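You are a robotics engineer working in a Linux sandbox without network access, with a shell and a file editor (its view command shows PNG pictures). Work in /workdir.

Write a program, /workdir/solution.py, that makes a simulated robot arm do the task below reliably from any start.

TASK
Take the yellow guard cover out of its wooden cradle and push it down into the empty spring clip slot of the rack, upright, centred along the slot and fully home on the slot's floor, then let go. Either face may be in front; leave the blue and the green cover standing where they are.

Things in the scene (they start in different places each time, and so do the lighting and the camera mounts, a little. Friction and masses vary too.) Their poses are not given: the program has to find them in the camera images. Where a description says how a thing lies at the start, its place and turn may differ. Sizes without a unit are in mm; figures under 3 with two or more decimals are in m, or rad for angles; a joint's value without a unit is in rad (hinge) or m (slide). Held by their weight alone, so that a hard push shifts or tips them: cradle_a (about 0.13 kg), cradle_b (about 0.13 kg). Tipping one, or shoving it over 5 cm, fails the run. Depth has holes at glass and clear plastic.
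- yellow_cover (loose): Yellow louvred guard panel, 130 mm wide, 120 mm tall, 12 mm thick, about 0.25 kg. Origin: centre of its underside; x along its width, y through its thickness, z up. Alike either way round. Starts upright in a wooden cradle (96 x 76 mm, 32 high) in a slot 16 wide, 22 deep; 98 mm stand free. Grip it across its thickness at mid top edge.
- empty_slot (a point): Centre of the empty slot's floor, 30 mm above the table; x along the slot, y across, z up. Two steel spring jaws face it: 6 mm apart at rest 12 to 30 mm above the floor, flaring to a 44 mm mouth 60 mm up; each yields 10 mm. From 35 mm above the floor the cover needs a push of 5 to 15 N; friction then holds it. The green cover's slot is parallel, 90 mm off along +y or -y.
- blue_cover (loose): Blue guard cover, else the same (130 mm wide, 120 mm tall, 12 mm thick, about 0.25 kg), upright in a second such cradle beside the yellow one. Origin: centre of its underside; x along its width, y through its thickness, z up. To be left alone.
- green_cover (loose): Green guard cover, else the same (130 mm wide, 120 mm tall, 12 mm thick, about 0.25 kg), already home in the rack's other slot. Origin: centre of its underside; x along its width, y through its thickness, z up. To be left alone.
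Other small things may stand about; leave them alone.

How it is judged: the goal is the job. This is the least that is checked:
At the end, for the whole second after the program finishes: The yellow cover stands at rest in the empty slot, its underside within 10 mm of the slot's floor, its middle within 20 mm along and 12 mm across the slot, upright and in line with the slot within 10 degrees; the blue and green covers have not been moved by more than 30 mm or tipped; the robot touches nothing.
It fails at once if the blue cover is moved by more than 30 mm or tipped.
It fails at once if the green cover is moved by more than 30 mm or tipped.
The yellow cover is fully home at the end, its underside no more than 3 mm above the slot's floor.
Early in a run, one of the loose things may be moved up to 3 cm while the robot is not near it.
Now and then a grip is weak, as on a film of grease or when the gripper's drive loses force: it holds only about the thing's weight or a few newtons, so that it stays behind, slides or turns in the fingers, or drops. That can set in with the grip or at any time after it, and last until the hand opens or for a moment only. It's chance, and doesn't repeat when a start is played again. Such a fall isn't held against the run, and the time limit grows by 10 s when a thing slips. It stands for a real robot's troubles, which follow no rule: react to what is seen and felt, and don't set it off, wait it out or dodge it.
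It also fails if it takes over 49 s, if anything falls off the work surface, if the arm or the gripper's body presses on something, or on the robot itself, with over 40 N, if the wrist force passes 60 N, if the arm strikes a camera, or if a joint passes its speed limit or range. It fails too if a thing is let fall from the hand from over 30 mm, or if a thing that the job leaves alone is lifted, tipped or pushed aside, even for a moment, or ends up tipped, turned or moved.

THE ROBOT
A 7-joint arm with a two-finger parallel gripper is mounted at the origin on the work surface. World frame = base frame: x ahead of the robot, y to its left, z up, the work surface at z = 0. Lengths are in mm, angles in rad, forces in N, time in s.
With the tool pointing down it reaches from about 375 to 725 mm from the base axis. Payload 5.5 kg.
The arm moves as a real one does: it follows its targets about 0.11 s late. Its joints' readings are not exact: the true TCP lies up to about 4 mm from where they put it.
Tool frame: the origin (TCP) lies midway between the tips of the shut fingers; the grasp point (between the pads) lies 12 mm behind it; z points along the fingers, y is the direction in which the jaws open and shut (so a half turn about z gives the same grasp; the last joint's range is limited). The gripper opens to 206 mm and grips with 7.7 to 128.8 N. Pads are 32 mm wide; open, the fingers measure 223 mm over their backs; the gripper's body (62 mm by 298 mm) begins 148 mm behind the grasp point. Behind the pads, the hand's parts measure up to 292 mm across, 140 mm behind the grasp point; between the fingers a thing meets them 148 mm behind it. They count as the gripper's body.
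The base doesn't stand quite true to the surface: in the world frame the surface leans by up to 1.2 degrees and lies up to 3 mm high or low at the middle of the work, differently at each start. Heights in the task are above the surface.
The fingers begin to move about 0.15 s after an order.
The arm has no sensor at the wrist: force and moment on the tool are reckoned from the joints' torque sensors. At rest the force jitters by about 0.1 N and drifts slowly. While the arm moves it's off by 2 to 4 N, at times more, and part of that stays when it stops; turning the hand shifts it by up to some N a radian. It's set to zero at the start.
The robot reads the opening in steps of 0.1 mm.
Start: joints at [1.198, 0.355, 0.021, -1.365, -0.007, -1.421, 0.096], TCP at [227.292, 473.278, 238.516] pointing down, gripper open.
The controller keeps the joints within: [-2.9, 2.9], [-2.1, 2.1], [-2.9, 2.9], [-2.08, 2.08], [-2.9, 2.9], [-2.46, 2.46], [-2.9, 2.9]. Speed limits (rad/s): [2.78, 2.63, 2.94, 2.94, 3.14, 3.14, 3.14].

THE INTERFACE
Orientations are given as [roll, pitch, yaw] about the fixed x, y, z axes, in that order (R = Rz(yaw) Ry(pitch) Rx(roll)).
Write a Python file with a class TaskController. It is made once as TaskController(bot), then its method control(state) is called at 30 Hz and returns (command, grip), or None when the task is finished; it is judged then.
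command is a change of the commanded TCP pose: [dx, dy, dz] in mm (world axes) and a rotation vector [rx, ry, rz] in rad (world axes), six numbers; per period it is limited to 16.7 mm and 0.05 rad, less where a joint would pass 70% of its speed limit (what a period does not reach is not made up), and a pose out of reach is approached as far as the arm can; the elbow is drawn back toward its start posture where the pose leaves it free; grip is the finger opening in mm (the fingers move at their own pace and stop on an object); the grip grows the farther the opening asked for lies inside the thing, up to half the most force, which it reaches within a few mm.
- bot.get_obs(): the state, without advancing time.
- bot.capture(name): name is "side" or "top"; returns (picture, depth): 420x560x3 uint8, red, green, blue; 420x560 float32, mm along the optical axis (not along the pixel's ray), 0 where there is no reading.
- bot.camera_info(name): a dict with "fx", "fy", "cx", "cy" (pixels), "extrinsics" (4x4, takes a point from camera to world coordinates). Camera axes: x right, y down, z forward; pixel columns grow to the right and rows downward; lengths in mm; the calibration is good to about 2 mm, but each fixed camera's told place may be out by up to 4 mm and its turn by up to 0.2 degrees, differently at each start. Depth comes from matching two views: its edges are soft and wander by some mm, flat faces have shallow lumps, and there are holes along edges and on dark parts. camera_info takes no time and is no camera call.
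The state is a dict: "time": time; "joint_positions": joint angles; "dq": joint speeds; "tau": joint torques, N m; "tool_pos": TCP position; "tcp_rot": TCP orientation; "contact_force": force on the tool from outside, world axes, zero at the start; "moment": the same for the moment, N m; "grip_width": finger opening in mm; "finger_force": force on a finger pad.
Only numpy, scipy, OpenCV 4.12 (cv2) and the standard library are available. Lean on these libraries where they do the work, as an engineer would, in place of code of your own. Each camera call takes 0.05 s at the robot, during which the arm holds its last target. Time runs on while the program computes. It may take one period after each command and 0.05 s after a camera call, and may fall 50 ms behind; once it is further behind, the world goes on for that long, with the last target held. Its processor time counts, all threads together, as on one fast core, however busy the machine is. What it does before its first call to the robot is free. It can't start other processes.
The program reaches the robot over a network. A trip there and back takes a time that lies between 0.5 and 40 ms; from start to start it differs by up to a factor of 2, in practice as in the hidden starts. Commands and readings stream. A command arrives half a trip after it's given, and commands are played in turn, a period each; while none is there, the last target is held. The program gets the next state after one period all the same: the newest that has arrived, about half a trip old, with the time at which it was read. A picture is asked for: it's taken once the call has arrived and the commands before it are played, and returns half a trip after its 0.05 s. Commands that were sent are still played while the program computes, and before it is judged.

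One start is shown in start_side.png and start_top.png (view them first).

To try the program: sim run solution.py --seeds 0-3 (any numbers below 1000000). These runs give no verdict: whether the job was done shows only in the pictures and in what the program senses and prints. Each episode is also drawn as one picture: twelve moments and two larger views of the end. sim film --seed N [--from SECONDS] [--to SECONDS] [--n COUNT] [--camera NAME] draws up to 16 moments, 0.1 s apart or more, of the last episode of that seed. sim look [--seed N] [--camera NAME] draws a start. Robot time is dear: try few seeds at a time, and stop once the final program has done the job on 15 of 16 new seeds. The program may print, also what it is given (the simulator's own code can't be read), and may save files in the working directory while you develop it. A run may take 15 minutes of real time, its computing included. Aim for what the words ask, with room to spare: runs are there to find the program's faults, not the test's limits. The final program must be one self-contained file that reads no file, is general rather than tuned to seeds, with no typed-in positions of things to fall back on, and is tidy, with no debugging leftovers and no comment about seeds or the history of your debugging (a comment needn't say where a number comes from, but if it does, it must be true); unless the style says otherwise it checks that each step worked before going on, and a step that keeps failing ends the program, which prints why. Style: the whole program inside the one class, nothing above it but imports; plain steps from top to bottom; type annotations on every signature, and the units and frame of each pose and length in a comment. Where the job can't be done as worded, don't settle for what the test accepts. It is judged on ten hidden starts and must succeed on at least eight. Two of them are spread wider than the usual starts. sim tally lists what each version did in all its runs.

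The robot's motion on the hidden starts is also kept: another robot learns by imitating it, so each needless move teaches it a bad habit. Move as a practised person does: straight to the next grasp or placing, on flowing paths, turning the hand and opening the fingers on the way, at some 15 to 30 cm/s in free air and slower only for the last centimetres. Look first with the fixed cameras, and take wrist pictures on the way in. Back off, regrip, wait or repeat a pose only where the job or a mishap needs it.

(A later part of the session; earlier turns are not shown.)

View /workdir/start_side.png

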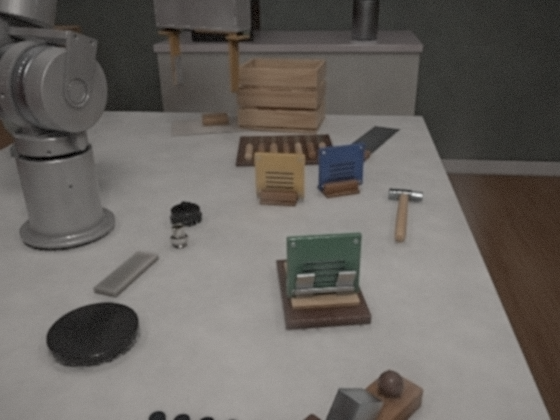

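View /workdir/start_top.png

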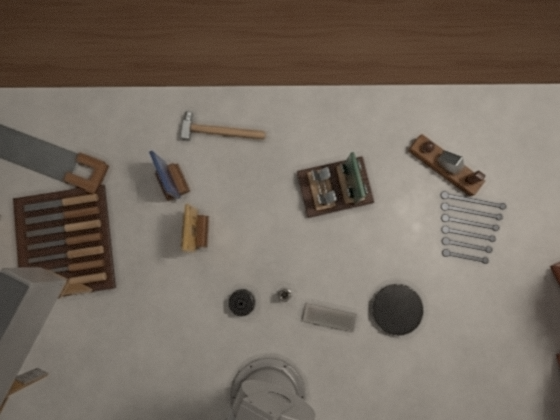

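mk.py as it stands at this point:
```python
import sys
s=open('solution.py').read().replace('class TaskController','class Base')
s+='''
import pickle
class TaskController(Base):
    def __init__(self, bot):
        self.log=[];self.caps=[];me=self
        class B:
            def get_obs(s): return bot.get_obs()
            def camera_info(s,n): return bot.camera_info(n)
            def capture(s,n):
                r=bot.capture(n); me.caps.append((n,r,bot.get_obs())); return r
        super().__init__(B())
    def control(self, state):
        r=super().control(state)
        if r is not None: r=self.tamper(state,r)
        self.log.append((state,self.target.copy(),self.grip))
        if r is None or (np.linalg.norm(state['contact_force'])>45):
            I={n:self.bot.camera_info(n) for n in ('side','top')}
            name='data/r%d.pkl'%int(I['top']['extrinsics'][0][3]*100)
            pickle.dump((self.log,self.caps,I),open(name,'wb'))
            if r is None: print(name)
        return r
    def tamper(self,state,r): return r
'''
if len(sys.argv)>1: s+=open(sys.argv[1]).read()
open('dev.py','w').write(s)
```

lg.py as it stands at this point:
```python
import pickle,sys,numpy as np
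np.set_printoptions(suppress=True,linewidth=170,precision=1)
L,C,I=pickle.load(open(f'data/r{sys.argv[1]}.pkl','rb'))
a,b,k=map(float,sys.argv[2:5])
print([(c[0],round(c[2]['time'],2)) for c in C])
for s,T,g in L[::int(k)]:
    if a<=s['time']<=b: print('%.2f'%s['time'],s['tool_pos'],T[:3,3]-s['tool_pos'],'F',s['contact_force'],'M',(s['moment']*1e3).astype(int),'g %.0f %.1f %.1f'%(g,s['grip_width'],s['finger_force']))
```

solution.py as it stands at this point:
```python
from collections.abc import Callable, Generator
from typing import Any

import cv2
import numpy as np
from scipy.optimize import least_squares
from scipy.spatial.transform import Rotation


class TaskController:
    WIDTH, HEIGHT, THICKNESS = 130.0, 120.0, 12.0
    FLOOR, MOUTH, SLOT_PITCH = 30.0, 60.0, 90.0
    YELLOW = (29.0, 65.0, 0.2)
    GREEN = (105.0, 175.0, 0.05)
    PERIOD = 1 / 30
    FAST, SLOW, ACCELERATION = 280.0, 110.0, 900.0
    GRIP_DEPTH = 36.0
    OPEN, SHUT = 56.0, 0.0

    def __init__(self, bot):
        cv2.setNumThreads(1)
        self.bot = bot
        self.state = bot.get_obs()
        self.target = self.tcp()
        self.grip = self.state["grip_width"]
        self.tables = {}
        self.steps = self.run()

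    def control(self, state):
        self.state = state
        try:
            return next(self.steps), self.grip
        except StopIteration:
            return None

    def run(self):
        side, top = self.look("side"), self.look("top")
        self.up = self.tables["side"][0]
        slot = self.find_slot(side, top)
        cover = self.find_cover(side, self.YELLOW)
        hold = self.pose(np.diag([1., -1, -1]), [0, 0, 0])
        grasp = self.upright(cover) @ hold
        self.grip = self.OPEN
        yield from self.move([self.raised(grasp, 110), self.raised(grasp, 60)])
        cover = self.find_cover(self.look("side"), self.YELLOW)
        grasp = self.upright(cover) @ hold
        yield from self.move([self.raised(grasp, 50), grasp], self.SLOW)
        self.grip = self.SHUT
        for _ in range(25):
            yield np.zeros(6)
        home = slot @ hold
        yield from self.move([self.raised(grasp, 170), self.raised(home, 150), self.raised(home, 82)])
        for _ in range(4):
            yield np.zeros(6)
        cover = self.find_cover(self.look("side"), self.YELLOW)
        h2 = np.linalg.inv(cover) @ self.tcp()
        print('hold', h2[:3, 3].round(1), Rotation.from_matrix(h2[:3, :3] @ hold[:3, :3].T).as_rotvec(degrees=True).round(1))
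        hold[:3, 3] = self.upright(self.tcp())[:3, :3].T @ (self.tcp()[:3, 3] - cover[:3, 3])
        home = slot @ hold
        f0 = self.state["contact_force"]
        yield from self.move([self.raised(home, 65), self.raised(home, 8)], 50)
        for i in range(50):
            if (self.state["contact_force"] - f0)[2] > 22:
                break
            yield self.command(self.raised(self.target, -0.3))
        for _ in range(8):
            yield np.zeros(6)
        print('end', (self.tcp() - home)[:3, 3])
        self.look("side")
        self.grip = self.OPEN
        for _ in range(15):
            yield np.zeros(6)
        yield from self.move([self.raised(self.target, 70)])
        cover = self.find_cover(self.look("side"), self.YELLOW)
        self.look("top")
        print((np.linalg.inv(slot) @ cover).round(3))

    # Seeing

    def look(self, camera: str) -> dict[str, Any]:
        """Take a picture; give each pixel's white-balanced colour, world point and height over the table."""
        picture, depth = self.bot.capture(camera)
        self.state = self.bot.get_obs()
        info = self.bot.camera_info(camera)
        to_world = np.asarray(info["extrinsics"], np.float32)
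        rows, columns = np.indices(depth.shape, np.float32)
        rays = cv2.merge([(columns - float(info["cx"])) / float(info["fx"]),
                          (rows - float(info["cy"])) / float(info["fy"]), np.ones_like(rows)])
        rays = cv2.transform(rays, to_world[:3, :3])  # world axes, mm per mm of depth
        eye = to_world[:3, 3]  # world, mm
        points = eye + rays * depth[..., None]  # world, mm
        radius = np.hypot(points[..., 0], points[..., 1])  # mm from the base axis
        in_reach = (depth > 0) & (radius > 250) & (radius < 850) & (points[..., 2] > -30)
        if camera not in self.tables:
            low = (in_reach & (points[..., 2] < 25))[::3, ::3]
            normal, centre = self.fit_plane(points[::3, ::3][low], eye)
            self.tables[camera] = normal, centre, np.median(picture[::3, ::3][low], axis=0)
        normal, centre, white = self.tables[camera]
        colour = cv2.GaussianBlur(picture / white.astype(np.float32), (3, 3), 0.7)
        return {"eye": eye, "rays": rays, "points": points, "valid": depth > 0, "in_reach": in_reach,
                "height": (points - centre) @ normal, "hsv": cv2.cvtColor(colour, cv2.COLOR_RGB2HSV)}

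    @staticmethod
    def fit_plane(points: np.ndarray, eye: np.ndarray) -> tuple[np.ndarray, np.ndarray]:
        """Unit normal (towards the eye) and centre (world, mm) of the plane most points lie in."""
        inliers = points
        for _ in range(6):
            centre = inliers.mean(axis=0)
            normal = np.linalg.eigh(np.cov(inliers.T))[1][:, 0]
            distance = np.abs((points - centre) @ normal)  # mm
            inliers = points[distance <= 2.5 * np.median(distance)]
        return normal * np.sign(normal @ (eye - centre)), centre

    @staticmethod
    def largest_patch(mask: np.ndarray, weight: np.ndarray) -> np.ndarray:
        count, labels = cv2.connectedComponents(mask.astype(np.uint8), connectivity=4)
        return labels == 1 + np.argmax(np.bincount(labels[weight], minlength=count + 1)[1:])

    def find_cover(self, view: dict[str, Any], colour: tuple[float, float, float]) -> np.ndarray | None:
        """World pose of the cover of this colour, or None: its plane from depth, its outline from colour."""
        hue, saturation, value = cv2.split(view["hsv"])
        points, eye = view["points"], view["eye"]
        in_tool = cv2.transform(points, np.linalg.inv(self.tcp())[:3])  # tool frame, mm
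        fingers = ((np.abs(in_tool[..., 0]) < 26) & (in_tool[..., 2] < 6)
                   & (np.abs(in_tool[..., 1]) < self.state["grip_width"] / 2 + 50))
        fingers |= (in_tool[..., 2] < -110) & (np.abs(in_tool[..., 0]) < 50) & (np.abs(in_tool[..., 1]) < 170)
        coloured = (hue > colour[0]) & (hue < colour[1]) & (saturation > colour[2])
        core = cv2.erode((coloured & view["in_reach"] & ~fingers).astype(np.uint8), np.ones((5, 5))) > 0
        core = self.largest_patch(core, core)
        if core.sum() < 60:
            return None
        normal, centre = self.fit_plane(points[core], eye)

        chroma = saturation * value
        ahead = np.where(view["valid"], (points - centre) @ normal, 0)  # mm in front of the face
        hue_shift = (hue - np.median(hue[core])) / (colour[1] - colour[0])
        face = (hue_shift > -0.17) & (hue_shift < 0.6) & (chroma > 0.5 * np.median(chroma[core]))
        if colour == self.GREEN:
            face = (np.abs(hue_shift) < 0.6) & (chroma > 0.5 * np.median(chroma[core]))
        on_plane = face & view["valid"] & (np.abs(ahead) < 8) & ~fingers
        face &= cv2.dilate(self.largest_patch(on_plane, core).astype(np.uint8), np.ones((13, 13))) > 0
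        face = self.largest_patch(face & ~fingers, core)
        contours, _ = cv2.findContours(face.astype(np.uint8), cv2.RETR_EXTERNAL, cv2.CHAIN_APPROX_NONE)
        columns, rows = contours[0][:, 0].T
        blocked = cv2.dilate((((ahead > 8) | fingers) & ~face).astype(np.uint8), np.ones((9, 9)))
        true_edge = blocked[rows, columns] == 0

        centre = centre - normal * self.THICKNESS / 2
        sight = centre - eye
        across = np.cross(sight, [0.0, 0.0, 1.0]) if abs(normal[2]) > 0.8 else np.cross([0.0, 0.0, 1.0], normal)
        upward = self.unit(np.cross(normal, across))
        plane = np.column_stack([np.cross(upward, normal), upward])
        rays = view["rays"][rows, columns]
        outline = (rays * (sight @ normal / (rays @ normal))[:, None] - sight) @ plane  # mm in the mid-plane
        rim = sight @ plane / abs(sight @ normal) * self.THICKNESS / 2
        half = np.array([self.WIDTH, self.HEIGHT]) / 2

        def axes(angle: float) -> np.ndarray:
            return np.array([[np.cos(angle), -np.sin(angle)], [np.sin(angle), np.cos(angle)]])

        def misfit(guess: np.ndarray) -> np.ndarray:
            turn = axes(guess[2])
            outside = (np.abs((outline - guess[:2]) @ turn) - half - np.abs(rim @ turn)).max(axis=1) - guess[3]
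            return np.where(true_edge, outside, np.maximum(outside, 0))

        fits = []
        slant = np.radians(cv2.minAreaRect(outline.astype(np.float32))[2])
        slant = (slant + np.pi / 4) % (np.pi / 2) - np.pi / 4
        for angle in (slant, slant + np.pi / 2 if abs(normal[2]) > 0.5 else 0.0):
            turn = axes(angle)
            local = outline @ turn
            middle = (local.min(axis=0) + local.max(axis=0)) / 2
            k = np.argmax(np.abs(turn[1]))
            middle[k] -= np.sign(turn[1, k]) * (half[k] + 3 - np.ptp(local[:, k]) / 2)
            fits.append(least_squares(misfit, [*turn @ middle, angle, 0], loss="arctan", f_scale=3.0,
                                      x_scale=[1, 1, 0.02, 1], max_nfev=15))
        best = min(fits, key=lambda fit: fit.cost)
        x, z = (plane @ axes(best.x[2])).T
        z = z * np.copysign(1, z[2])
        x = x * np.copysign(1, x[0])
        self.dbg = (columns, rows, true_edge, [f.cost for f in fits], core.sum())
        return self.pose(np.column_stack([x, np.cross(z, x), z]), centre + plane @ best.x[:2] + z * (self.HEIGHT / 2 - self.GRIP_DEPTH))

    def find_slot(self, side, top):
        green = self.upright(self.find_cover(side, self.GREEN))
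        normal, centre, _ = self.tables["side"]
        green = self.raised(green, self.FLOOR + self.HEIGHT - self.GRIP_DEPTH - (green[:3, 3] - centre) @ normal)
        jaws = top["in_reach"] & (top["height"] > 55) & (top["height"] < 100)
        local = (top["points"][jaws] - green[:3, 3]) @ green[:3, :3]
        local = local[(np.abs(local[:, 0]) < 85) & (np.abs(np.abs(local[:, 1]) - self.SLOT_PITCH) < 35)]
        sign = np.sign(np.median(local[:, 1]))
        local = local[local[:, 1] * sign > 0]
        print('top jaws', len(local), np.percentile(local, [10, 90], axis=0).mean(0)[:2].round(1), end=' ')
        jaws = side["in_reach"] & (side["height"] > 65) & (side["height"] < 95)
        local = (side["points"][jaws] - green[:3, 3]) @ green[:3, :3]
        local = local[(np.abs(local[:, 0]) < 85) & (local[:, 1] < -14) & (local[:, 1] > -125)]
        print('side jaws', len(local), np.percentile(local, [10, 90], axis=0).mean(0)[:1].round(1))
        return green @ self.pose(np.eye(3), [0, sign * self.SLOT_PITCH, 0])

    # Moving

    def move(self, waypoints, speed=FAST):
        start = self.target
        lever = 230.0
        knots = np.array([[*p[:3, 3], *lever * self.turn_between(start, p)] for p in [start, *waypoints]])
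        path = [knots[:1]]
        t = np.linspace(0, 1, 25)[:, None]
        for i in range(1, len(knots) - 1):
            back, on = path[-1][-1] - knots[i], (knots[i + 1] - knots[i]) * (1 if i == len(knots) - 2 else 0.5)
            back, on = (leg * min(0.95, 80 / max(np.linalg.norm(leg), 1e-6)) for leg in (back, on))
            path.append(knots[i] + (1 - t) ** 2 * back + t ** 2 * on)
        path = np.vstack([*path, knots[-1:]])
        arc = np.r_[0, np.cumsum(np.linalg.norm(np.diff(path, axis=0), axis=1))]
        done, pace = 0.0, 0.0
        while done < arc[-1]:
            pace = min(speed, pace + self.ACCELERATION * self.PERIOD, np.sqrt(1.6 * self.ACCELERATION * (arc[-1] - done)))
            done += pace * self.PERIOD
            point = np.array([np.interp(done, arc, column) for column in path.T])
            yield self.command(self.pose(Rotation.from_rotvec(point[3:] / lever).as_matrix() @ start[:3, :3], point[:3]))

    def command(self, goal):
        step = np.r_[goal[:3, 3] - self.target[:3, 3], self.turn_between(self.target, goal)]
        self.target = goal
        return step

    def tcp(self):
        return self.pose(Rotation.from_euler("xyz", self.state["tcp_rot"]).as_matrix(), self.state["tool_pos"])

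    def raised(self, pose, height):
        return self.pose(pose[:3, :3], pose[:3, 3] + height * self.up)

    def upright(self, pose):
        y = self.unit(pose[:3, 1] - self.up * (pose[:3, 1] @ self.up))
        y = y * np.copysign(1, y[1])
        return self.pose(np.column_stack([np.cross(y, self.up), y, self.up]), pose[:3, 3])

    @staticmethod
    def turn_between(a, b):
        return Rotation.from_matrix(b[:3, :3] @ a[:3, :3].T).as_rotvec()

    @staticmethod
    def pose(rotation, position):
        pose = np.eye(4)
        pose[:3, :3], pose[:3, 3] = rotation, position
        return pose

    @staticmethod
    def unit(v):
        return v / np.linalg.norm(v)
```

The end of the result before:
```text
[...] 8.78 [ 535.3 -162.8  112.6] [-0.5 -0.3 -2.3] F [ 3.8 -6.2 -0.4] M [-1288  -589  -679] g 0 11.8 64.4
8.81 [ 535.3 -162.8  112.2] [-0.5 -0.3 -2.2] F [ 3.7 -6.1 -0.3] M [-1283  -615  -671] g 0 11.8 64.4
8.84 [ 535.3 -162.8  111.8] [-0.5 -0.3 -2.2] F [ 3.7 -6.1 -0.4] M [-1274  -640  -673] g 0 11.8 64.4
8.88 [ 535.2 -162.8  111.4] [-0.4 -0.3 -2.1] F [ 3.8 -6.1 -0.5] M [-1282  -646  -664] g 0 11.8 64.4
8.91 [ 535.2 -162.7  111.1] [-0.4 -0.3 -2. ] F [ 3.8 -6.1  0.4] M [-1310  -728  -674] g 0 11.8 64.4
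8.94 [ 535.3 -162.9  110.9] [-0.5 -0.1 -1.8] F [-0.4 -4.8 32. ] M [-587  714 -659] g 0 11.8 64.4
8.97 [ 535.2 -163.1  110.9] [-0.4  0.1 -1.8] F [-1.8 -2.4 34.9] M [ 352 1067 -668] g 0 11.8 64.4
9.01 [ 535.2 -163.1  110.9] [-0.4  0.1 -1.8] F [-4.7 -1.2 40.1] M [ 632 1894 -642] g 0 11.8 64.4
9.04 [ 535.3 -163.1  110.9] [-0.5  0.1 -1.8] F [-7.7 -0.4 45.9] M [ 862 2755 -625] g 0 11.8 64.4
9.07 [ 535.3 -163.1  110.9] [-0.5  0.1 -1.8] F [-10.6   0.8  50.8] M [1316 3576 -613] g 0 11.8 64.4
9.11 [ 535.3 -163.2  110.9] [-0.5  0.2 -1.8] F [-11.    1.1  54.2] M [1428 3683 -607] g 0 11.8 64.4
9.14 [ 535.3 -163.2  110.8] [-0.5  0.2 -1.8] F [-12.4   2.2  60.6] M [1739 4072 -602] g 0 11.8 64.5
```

```bash
cd /workdir; python3 - <<'E'
s=open('solution.py').read()
s=s.replace("""        self.grip = self.SHUT
        for _ in range(25):
            yield np.zeros(6)
""","""        for g in [12]*15+list(np.repeat([11.5,11,10.5,10,9,8,11],8)):
            self.grip = g
            yield np.zeros(6)
""")
s=s.replace("""            if (self.state["contact_force"] - f0)[2] > 22:
                break
            yield self.command(self.raised(self.target, -0.3))
""","""            if (self.state["contact_force"] - f0)[2] > 35:
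                break
            yield self.command(self.raised(self.target, -0.15))
        yield self.command(self.raised(self.target, self.tcp()[2,3]-self.target[2,3]))
""").replace("range(50)","range(85)")
open('solution.py','w').write(s)
E
python3 mk.py; sim run dev.py --seeds 5; python3 lg.py 38027 3 6 4;  python3 lg.py 38027 8.5 14 2
```

```text
seed 5: ran (14.37 s, 0.07 s of it while the program computed)
  peaks (forces smoothed over 0.04 s; joint_speed as a share of its limit): {'wrist_N': 45.71, 'joint_speed': 0.22}
  printed:
    top jaws 277 [-2.5 93.9] side jaws 299 [-3.]
    hold [ 3.2  4.3 -0.7] [ 1.4 -0.2 -1.2]
    end [ 0.55460898 -0.01060014  1.69151546]
    [[ 0.999 -0.034  0.035  2.389]
     [ 0.035  0.999 -0.029  0.554]
     [-0.034  0.03   0.999  1.829]
     [ 0.     0.     0.     1.   ]]
    data/r38027.pkl
seed 5 drawn, picture: /workdir/pics/film_11_5.png
1 run
[('side', 0.06), ('top', 0.12), ('side', 2.53), ('side', 8.07), ('side', 11.9), ('side', 13.0), ('top', 13.07)]
3.07 [581.3 240.4 124.9] [  0.7  -0.  -17.2] F [ 3.  -1.8  0.3] M [-400 -904 -490] g 56 56.0 0.0
3.20 [582.  240.7 109.7] [-0.  -0.2 -7.5] F [ 3.2 -2.   0.5] M [-451 -789 -362] g 12 56.0 0.0
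3.33 [580.2 240.1 100.9] [1.8 0.3 1.4] F [ 1.7 -2.  -0.3] M [-381 -544 -286] g 12 56.0 0.0
3.47 [581.1 240.4 100.1] [0.8 0.1 2.2] F [ 2.1 -2.2  0.1] M [-618 -618 -237] g 12 40.1 0.0
3.60 [582.2 240.8 100.3] [-0.2 -0.4  2. ] F [ 2.3 -2.1 -0.3] M [-675 -639 -187] g 12 15.0 0.0
3.73 [582.2 240.9 101.5] [-0.2 -0.4  0.8] F [ 2.  -2.  -1.3] M [-800 -641 -203] g 12 12.2 0.4
3.87 [582.1 240.8 102.3] [-0.1 -0.3 -0. ] F [ 1.9 -2.4 -3.3] M [-866 -622 -156] g 12 12.1 1.3
4.00 [582.1 240.8 102.6] [-0.2 -0.3 -0.3] F [ 1.9 -2.6 -3.1] M [-956 -605 -136] g 11 12.0 18.7
4.13 [582.2 240.8 102.6] [-0.2 -0.3 -0.3] F [ 1.8 -2.5 -3.1] M [-957 -611 -143] g 11 12.0 18.7
4.27 [582.2 240.8 102.7] [-0.2 -0.3 -0.4] F [ 1.9 -2.6 -3.1] M [-956 -613 -142] g 10 11.9 37.4
4.40 [582.2 240.8 102.7] [-0.2 -0.3 -0.4] F [ 1.9 -2.6 -3. ] M [-950 -608 -137] g 10 11.9 37.4
4.53 [582.2 240.8 102.7] [-0.2 -0.4 -0.4] F [ 1.9 -2.6 -3. ] M [-929 -616 -152] g 10 11.8 56.1
4.67 [582.2 240.8 102.7] [-0.2 -0.4 -0.4] F [ 1.9 -2.5 -3. ] M [-939 -620 -153] g 10 11.8 56.1
4.80 [582.2 240.8 102.7] [-0.2 -0.4 -0.4] F [ 1.9 -2.6 -3. ] M [-952 -623 -142] g 9 11.8 64.4
4.93 [582.2 240.8 102.7] [-0.2 -0.4 -0.4] F [ 1.9 -2.6 -3. ] M [-951 -608 -140] g 9 11.8 64.4
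5.07 [582.2 240.8 102.7] [-0.2 -0.4 -0.4] F [ 1.9 -2.6 -2.9] M [-931 -616 -155] g 8 11.8 64.4
5.20 [582.2 240.8 102.7] [-0.2 -0.4 -0.4] F [ 1.8 -2.5 -3. ] M [-925 -608 -153] g 8 11.8 64.4
5.33 [582.2 240.8 102.7] [-0.2 -0.4 -0.4] F [ 1.9 -2.7 -3. ] M [-941 -623 -160] g 11 11.8 64.4
5.47 [582.2 240.8 102.7] [-0.2 -0.4 -0.4] F [ 1.9 -2.7 -3. ] M [-936 -630 -154] g 11 11.8 64.4
5.60 [582.2 240.8 102.7] [-0.2 -0.4  2.6] F [ 2.  -2.7 -3. ] M [-955 -640 -166] g 11 11.9 37.4
5.73 [582.6 241.  103.9] [-0.7 -0.9 19.4] F [ 4.3 -1.8 -4.1] M [ -812 -1041  -251] g 11 11.9 37.3
5.87 [578.1 238.7 117.1] [ 3.8  0.8 39.5] F [ 1.7 -1.8 -5.8] M [-574 -771 -401] g 11 11.9 37.4
6.00 [579.6 238.7 149.5] [ 2.4  0.  44.4] F [ 3.3 -0.6 -3.8] M [ -208 -1062  -616] g 11 11.9 37.4
[('side', 0.06), ('top', 0.12), ('side', 2.53), ('side', 8.07), ('side', 11.9), ('side', 13.0), ('top', 13.07)]
8.53 [ 674.9 -125.7  180.3] [ 0.3 -0.1 -7.4] F [ 3.5 -0.8 -1.5] M [ -51 -955 -579] g 11 11.9 37.4
8.60 [ 675.  -125.4  176.9] [ 0.4 -0.2 -7.3] F [ 3.4 -0.7 -1. ] M [ -36 -910 -554] g 11 11.9 37.4
8.67 [ 675.4 -125.4  173.9] [ 0.2  0.  -7.6] F [ 3.5 -1.  -0.8] M [ -18 -857 -517] g 11 11.9 37.4
8.73 [ 675.8 -125.3  170.8] [-0.1  0.1 -7.9] F [ 3.4 -1.2 -0.7] M [ -84 -845 -477] g 11 11.9 37.4
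8.80 [ 676.  -125.1  167.6] [-0.2  0.1 -8. ] F [ 2.7 -1.3 -0.5] M [-100 -619 -343] g 11 11.9 37.4
8.87 [ 676.1 -124.9  164.2] [-0.2  0.1 -7.9] F [ 2.9 -1.9 -0.7] M [-312 -718 -339] g 11 11.9 37.4
8.93 [ 676.1 -124.7  160.8] [-0.1  0.  -7.8] F [ 2.6 -1.9 -0.9] M [-345 -663 -303] g 11 11.9 37.4
9.00 [ 676.1 -124.5  157.3] [-0.  -0.  -7.7] F [ 2.6 -1.8 -1. ] M [-323 -671 -316] g 11 11.9 37.4
9.07 [ 676.2 -124.4  154. ] [-0.  -0.1 -7.7] F [ 2.9 -1.3 -0.7] M [-115 -745 -417] g 11 11.9 37.4
9.13 [ 676.3 -124.3  150.7] [-0.1 -0.1 -7.7] F [ 3.  -0.5  0.6] M [ -87 -772 -574] g 11 11.9 37.5
9.20 [ 676.5 -124.3  147.6] [-0.2  0.  -7.9] F [ 3.5 -1.   5.7] M [ 106 -846 -759] g 11 11.9 37.4
9.27 [ 676.7 -124.3  144.5] [-0.4  0.2 -8.2] F [ 3.6 -1.2 -0. ] M [ 183 -826 -818] g 11 11.9 37.4
9.33 [ 676.8 -124.1  141.1] [-0.5  0.  -8.1] F [ 3.6 -1.5  2. ] M [  39 -758 -782] g 11 11.9 37.4
9.40 [ 676.6 -123.8  137.5] [-0.2 -0.1 -7.8] F [ 3.4 -1.6  0.8] M [-115 -811 -783] g 11 11.9 37.4
9.47 [ 676.4 -123.7  133.9] [-0.1 -0.2 -7.5] F [ 3.  -1.8  0.7] M [-233 -720 -714] g 11 11.9 37.4
9.53 [ 676.3 -123.6  130.4] [ 0.  -0.2 -7.4] F [ 2.9 -2.4  0.8] M [-334 -698 -688] g 11 11.9 37.4
9.60 [ 676.4 -123.6  127.2] [-0.1 -0.2 -5.2] F [ 2.7 -2.1  0.9] M [-244 -603 -662] g 11 11.9 37.4
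9.67 [ 676.3 -123.5  124. ] [-0.  -0.3 -2.3] F [ 3.7 -1.7  0.2] M [-162 -899 -795] g 11 11.9 37.4
9.73 [ 675.8 -123.4  121.9] [ 0.5 -0.4 -0.5] F [ 4.1 -1.4 -0.2] M [ -111 -1111  -879] g 11 11.9 37.4
9.80 [ 675.6 -123.3  121.3] [ 0.7 -0.5 -0.2] F [ 3.4 -1.4  0.4] M [ -86 -856 -901] g 11 11.9 37.4
9.87 [ 675.7 -123.3  121.3] [ 0.6 -0.5 -0.5] F [ 2.2 -1.3 -0.3] M [ -47 -421 -869] g 11 11.9 37.4
9.93 [ 676.  -123.3  121.3] [ 0.3 -0.5 -0.8] F [ 2.2 -1.5 -0.7] M [-143 -444 -861] g 11 11.9 37.4
10.00 [ 676.4 -123.3  121.2] [-0.1 -0.5 -1. ] F [ 2.6 -1.5 -0.2] M [-206 -567 -842] g 11 11.9 37.4
10.07 [ 676.5 -123.3  120.9] [-0.2 -0.5 -1. ] F [ 3.3 -1.7  0.3] M [-255 -828 -845] g 11 11.9 37.4
10.13 [ 676.5 -123.3  120.6] [-0.1 -0.5 -1. ] F [ 4.  -1.7  0.1] M [ -301 -1079  -875] g 11 11.9 37.4
10.20 [ 676.4 -123.   120.3] [-0.1 -0.8 -1. ] F [ 4.  -2.3  0.1] M [ -442 -1085  -866] g 11 11.9 37.4
10.27 [ 676.5 -122.3  119.9] [-0.2 -1.5 -0.9] F [ 3.7 -2.6 -0.5] M [ -732 -1044  -866] g 11 11.9 37.4
10.33 [ 676.5 -121.9  119.5] [-0.2 -1.9 -0.8] F [ 3.7 -3.3 -0.2] M [ -904 -1031  -899] g 11 11.9 37.4
10.40 [ 676.6 -121.6  119.2] [-0.3 -2.1 -0.8] F [ 3.5 -3.5 -0.2] M [-988 -960 -887] g 11 11.9 37.4
10.47 [ 676.7 -121.4  118.9] [-0.3 -2.3 -0.8] F [ 3.4 -2.9 -0.2] M [-875 -901 -892] g 11 11.9 37.4
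10.53 [ 676.7 -121.6  118.7] [-0.4 -2.1 -0.9] F [ 3.4 -2.7 -0.4] M [-769 -908 -930] g 11 11.9 37.4
10.60 [ 676.6 -122.   118.4] [-0.3 -1.7 -0.9] F [ 3.4 -2.6 -0.5] M [-734 -950 -917] g 11 11.9 37.4
10.67 [ 676.6 -122.4  118.1] [-0.3 -1.3 -0.9] F [ 3.5 -2.2 -0.4] M [-547 -960 -947] g 11 11.9 37.4
10.73 [ 676.6 -122.7  117.9] [-0.3 -1.  -1. ] F [ 3.7 -2.1 -0.2] M [-484 -992 -943] g 11 11.9 37.4
10.80 [ 676.6 -123.   117.6] [-0.2 -0.8 -1. ] F [ 3.5 -1.7  0.1] M [-291 -914 -918] g 11 11.9 37.4
10.87 [ 676.6 -123.1  117.4] [-0.3 -0.6 -1.1] F [ 3.5 -1.5  0.2] M [-229 -916 -924] g 11 11.9 37.4
10.93 [ 676.6 -123.2  117.1] [-0.3 -0.5 -1.1] F [ 3.4 -1.5  0.2] M [-215 -901 -915] g 11 11.9 37.4
11.00 [ 676.6 -123.2  116.9] [-0.3 -0.5 -1.1] F [ 3.5 -1.5  0. ] M [-214 -930 -919] g 11 11.9 37.4
11.07 [ 676.6 -123.2  116.6] [-0.3 -0.5 -1.2] F [ 3.6 -1.5  0.1] M [-202 -960 -939] g 11 11.9 37.4
11.13 [ 676.6 -123.2  116.4] [-0.3 -0.4 -1.3] F [ 3.6 -1.4  0.2] M [-217 -944 -913] g 11 11.9 37.4
11.20 [ 676.6 -123.3  116.1] [-0.3 -0.4 -1.3] F [ 3.7 -1.5  0. ] M [-227 -993 -946] g 11 11.9 37.4
11.27 [ 676.6 -123.3  115.9] [-0.3 -0.4 -1.4] F [ 2.4 -1.1  8.7] M [ -41 -622 -934] g 11 11.9 37.4
11.33 [ 676.6 -123.4  115.9] [-0.3 -0.3 -1.7] F [ 0.7  0.2 15.2] M [ 448 -200 -946] g 11 11.9 37.4
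11.40 [ 676.6 -123.4  115.9] [-0.3 -0.3 -2. ] F [-0.4  0.5 17.4] M [ 484  119 -942] g 11 11.9 37.4
11.47 [ 676.6 -123.5  115.9] [-0.3 -0.2 -2.3] F [-2.6  1.5 28.8] M [ 908  721 -929] g 11 11.9 37.4
11.53 [ 676.6 -123.5  115.9] [-0.3 -0.2 -0. ] F [-4.1  2.2 35. ] M [1198 1172 -910] g 11 11.9 37.4
11.60 [ 676.6 -123.6  115.9] [-0.3 -0.1  0. ] F [-5.6  2.8 39.6] M [1415 1538 -912] g 11 11.9 37.4
11.67 [ 676.7 -123.6  115.9] [-0.4 -0.1  0. ] F [-4.   2.1 39.6] M [1175 1246 -924] g 11 11.9 37.4
11.73 [ 676.8 -123.6  115.8] [-0.5 -0.1  0. ] F [-6.3  2.2 42.6] M [1239 1820 -912] g 11 11.9 37.4
11.80 [ 676.8 -123.7  115.8] [-0.5 -0.   0. ] F [-6.8  2.3 43.7] M [1262 1927 -856] g 11 11.9 37.4
11.93 [ 676.9 -123.7  115.8] [-0.6  0.   0. ] F [-7.7  2.6 45.8] M [1355 2182 -846] g 56 11.9 37.4
12.00 [ 676.9 -123.7  115.9] [-0.6  0.   0. ] F [-6.1  2.4 44.7] M [1323 1757 -855] g 56 11.9 37.4
12.07 [ 676.9 -123.7  115.8] [-0.6  0.   0. ] F [-7.3  2.6 46.1] M [1367 2110 -842] g 56 11.9 37.4
12.13 [ 676.9 -123.5  115.6] [-0.5 -0.2  0.3] F [ 4.  -1.1  0.6] M [ -171 -1075  -582] g 56 20.5 0.0
12.20 [ 677.  -123.2  115.5] [-0.6 -0.5  0.3] F [ 3.4 -0.8  0.3] M [-145 -974 -558] g 56 35.5 0.0
12.27 [ 677.  -123.1  115.5] [-0.7 -0.6  0.4] F [ 3.9 -1.2  1.4] M [ -230 -1040  -551] g 56 50.0 0.0
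12.33 [ 677.  -123.1  115.5] [-0.7 -0.7  0.4] F [ 3.4 -1.3  0.9] M [-244 -969 -521] g 56 54.5 0.0
12.40 [ 677.  -123.1  115.5] [-0.7 -0.7  1.4] F [ 3.6 -1.3  0.9] M [-257 -996 -538] g 56 55.6 0.0
12.47 [ 677.1 -123.3  115.5] [-0.8 -0.5  6.4] F [ 3.7 -1.1  0.7] M [ -234 -1028  -560] g 56 56.0 0.0
12.53 [ 677.  -123.4  115.5] [-0.7 -0.6 15.4] F [ 4.9 -1.4  0.7] M [ -223 -1141  -550] g 56 56.0 0.0
12.60 [ 674.2 -123.   116.7] [ 2.1 -1.2 27.2] F [ 3.9 -1.7 -1.6] M [ -365 -1091  -541] g 56 56.0 0.0
12.67 [ 671.4 -122.7  122.9] [ 4.9 -1.8 36.4] F [ 2.8 -2.2 -3.6] M [ -784 -1127  -480] g 56 56.0 0.0
12.73 [ 671.4 -122.9  134.9] [ 4.9 -1.8 36.6] F [ 2.2 -0.9 -3.2] M [-535 -876 -376] g 56 56.0 0.0
12.80 [ 673.2 -123.5  150.6] [ 3.1 -1.4 29.6] F [ 1.7 -1.3  0.7] M [-311 -499 -221] g 56 56.0 0.0
12.87 [ 676.1 -124.1  166. ] [ 0.2 -0.9 19.3] F [ 3.3 -1.1  0.9] M [ -524 -1037  -452] g 56 56.0 0.0
12.93 [ 678.4 -124.5  177.7] [-2.1 -0.5  8.2] F [ 3.7 -1.3  1.1] M [ -548 -1133  -506] g 56 56.0 0.0
```

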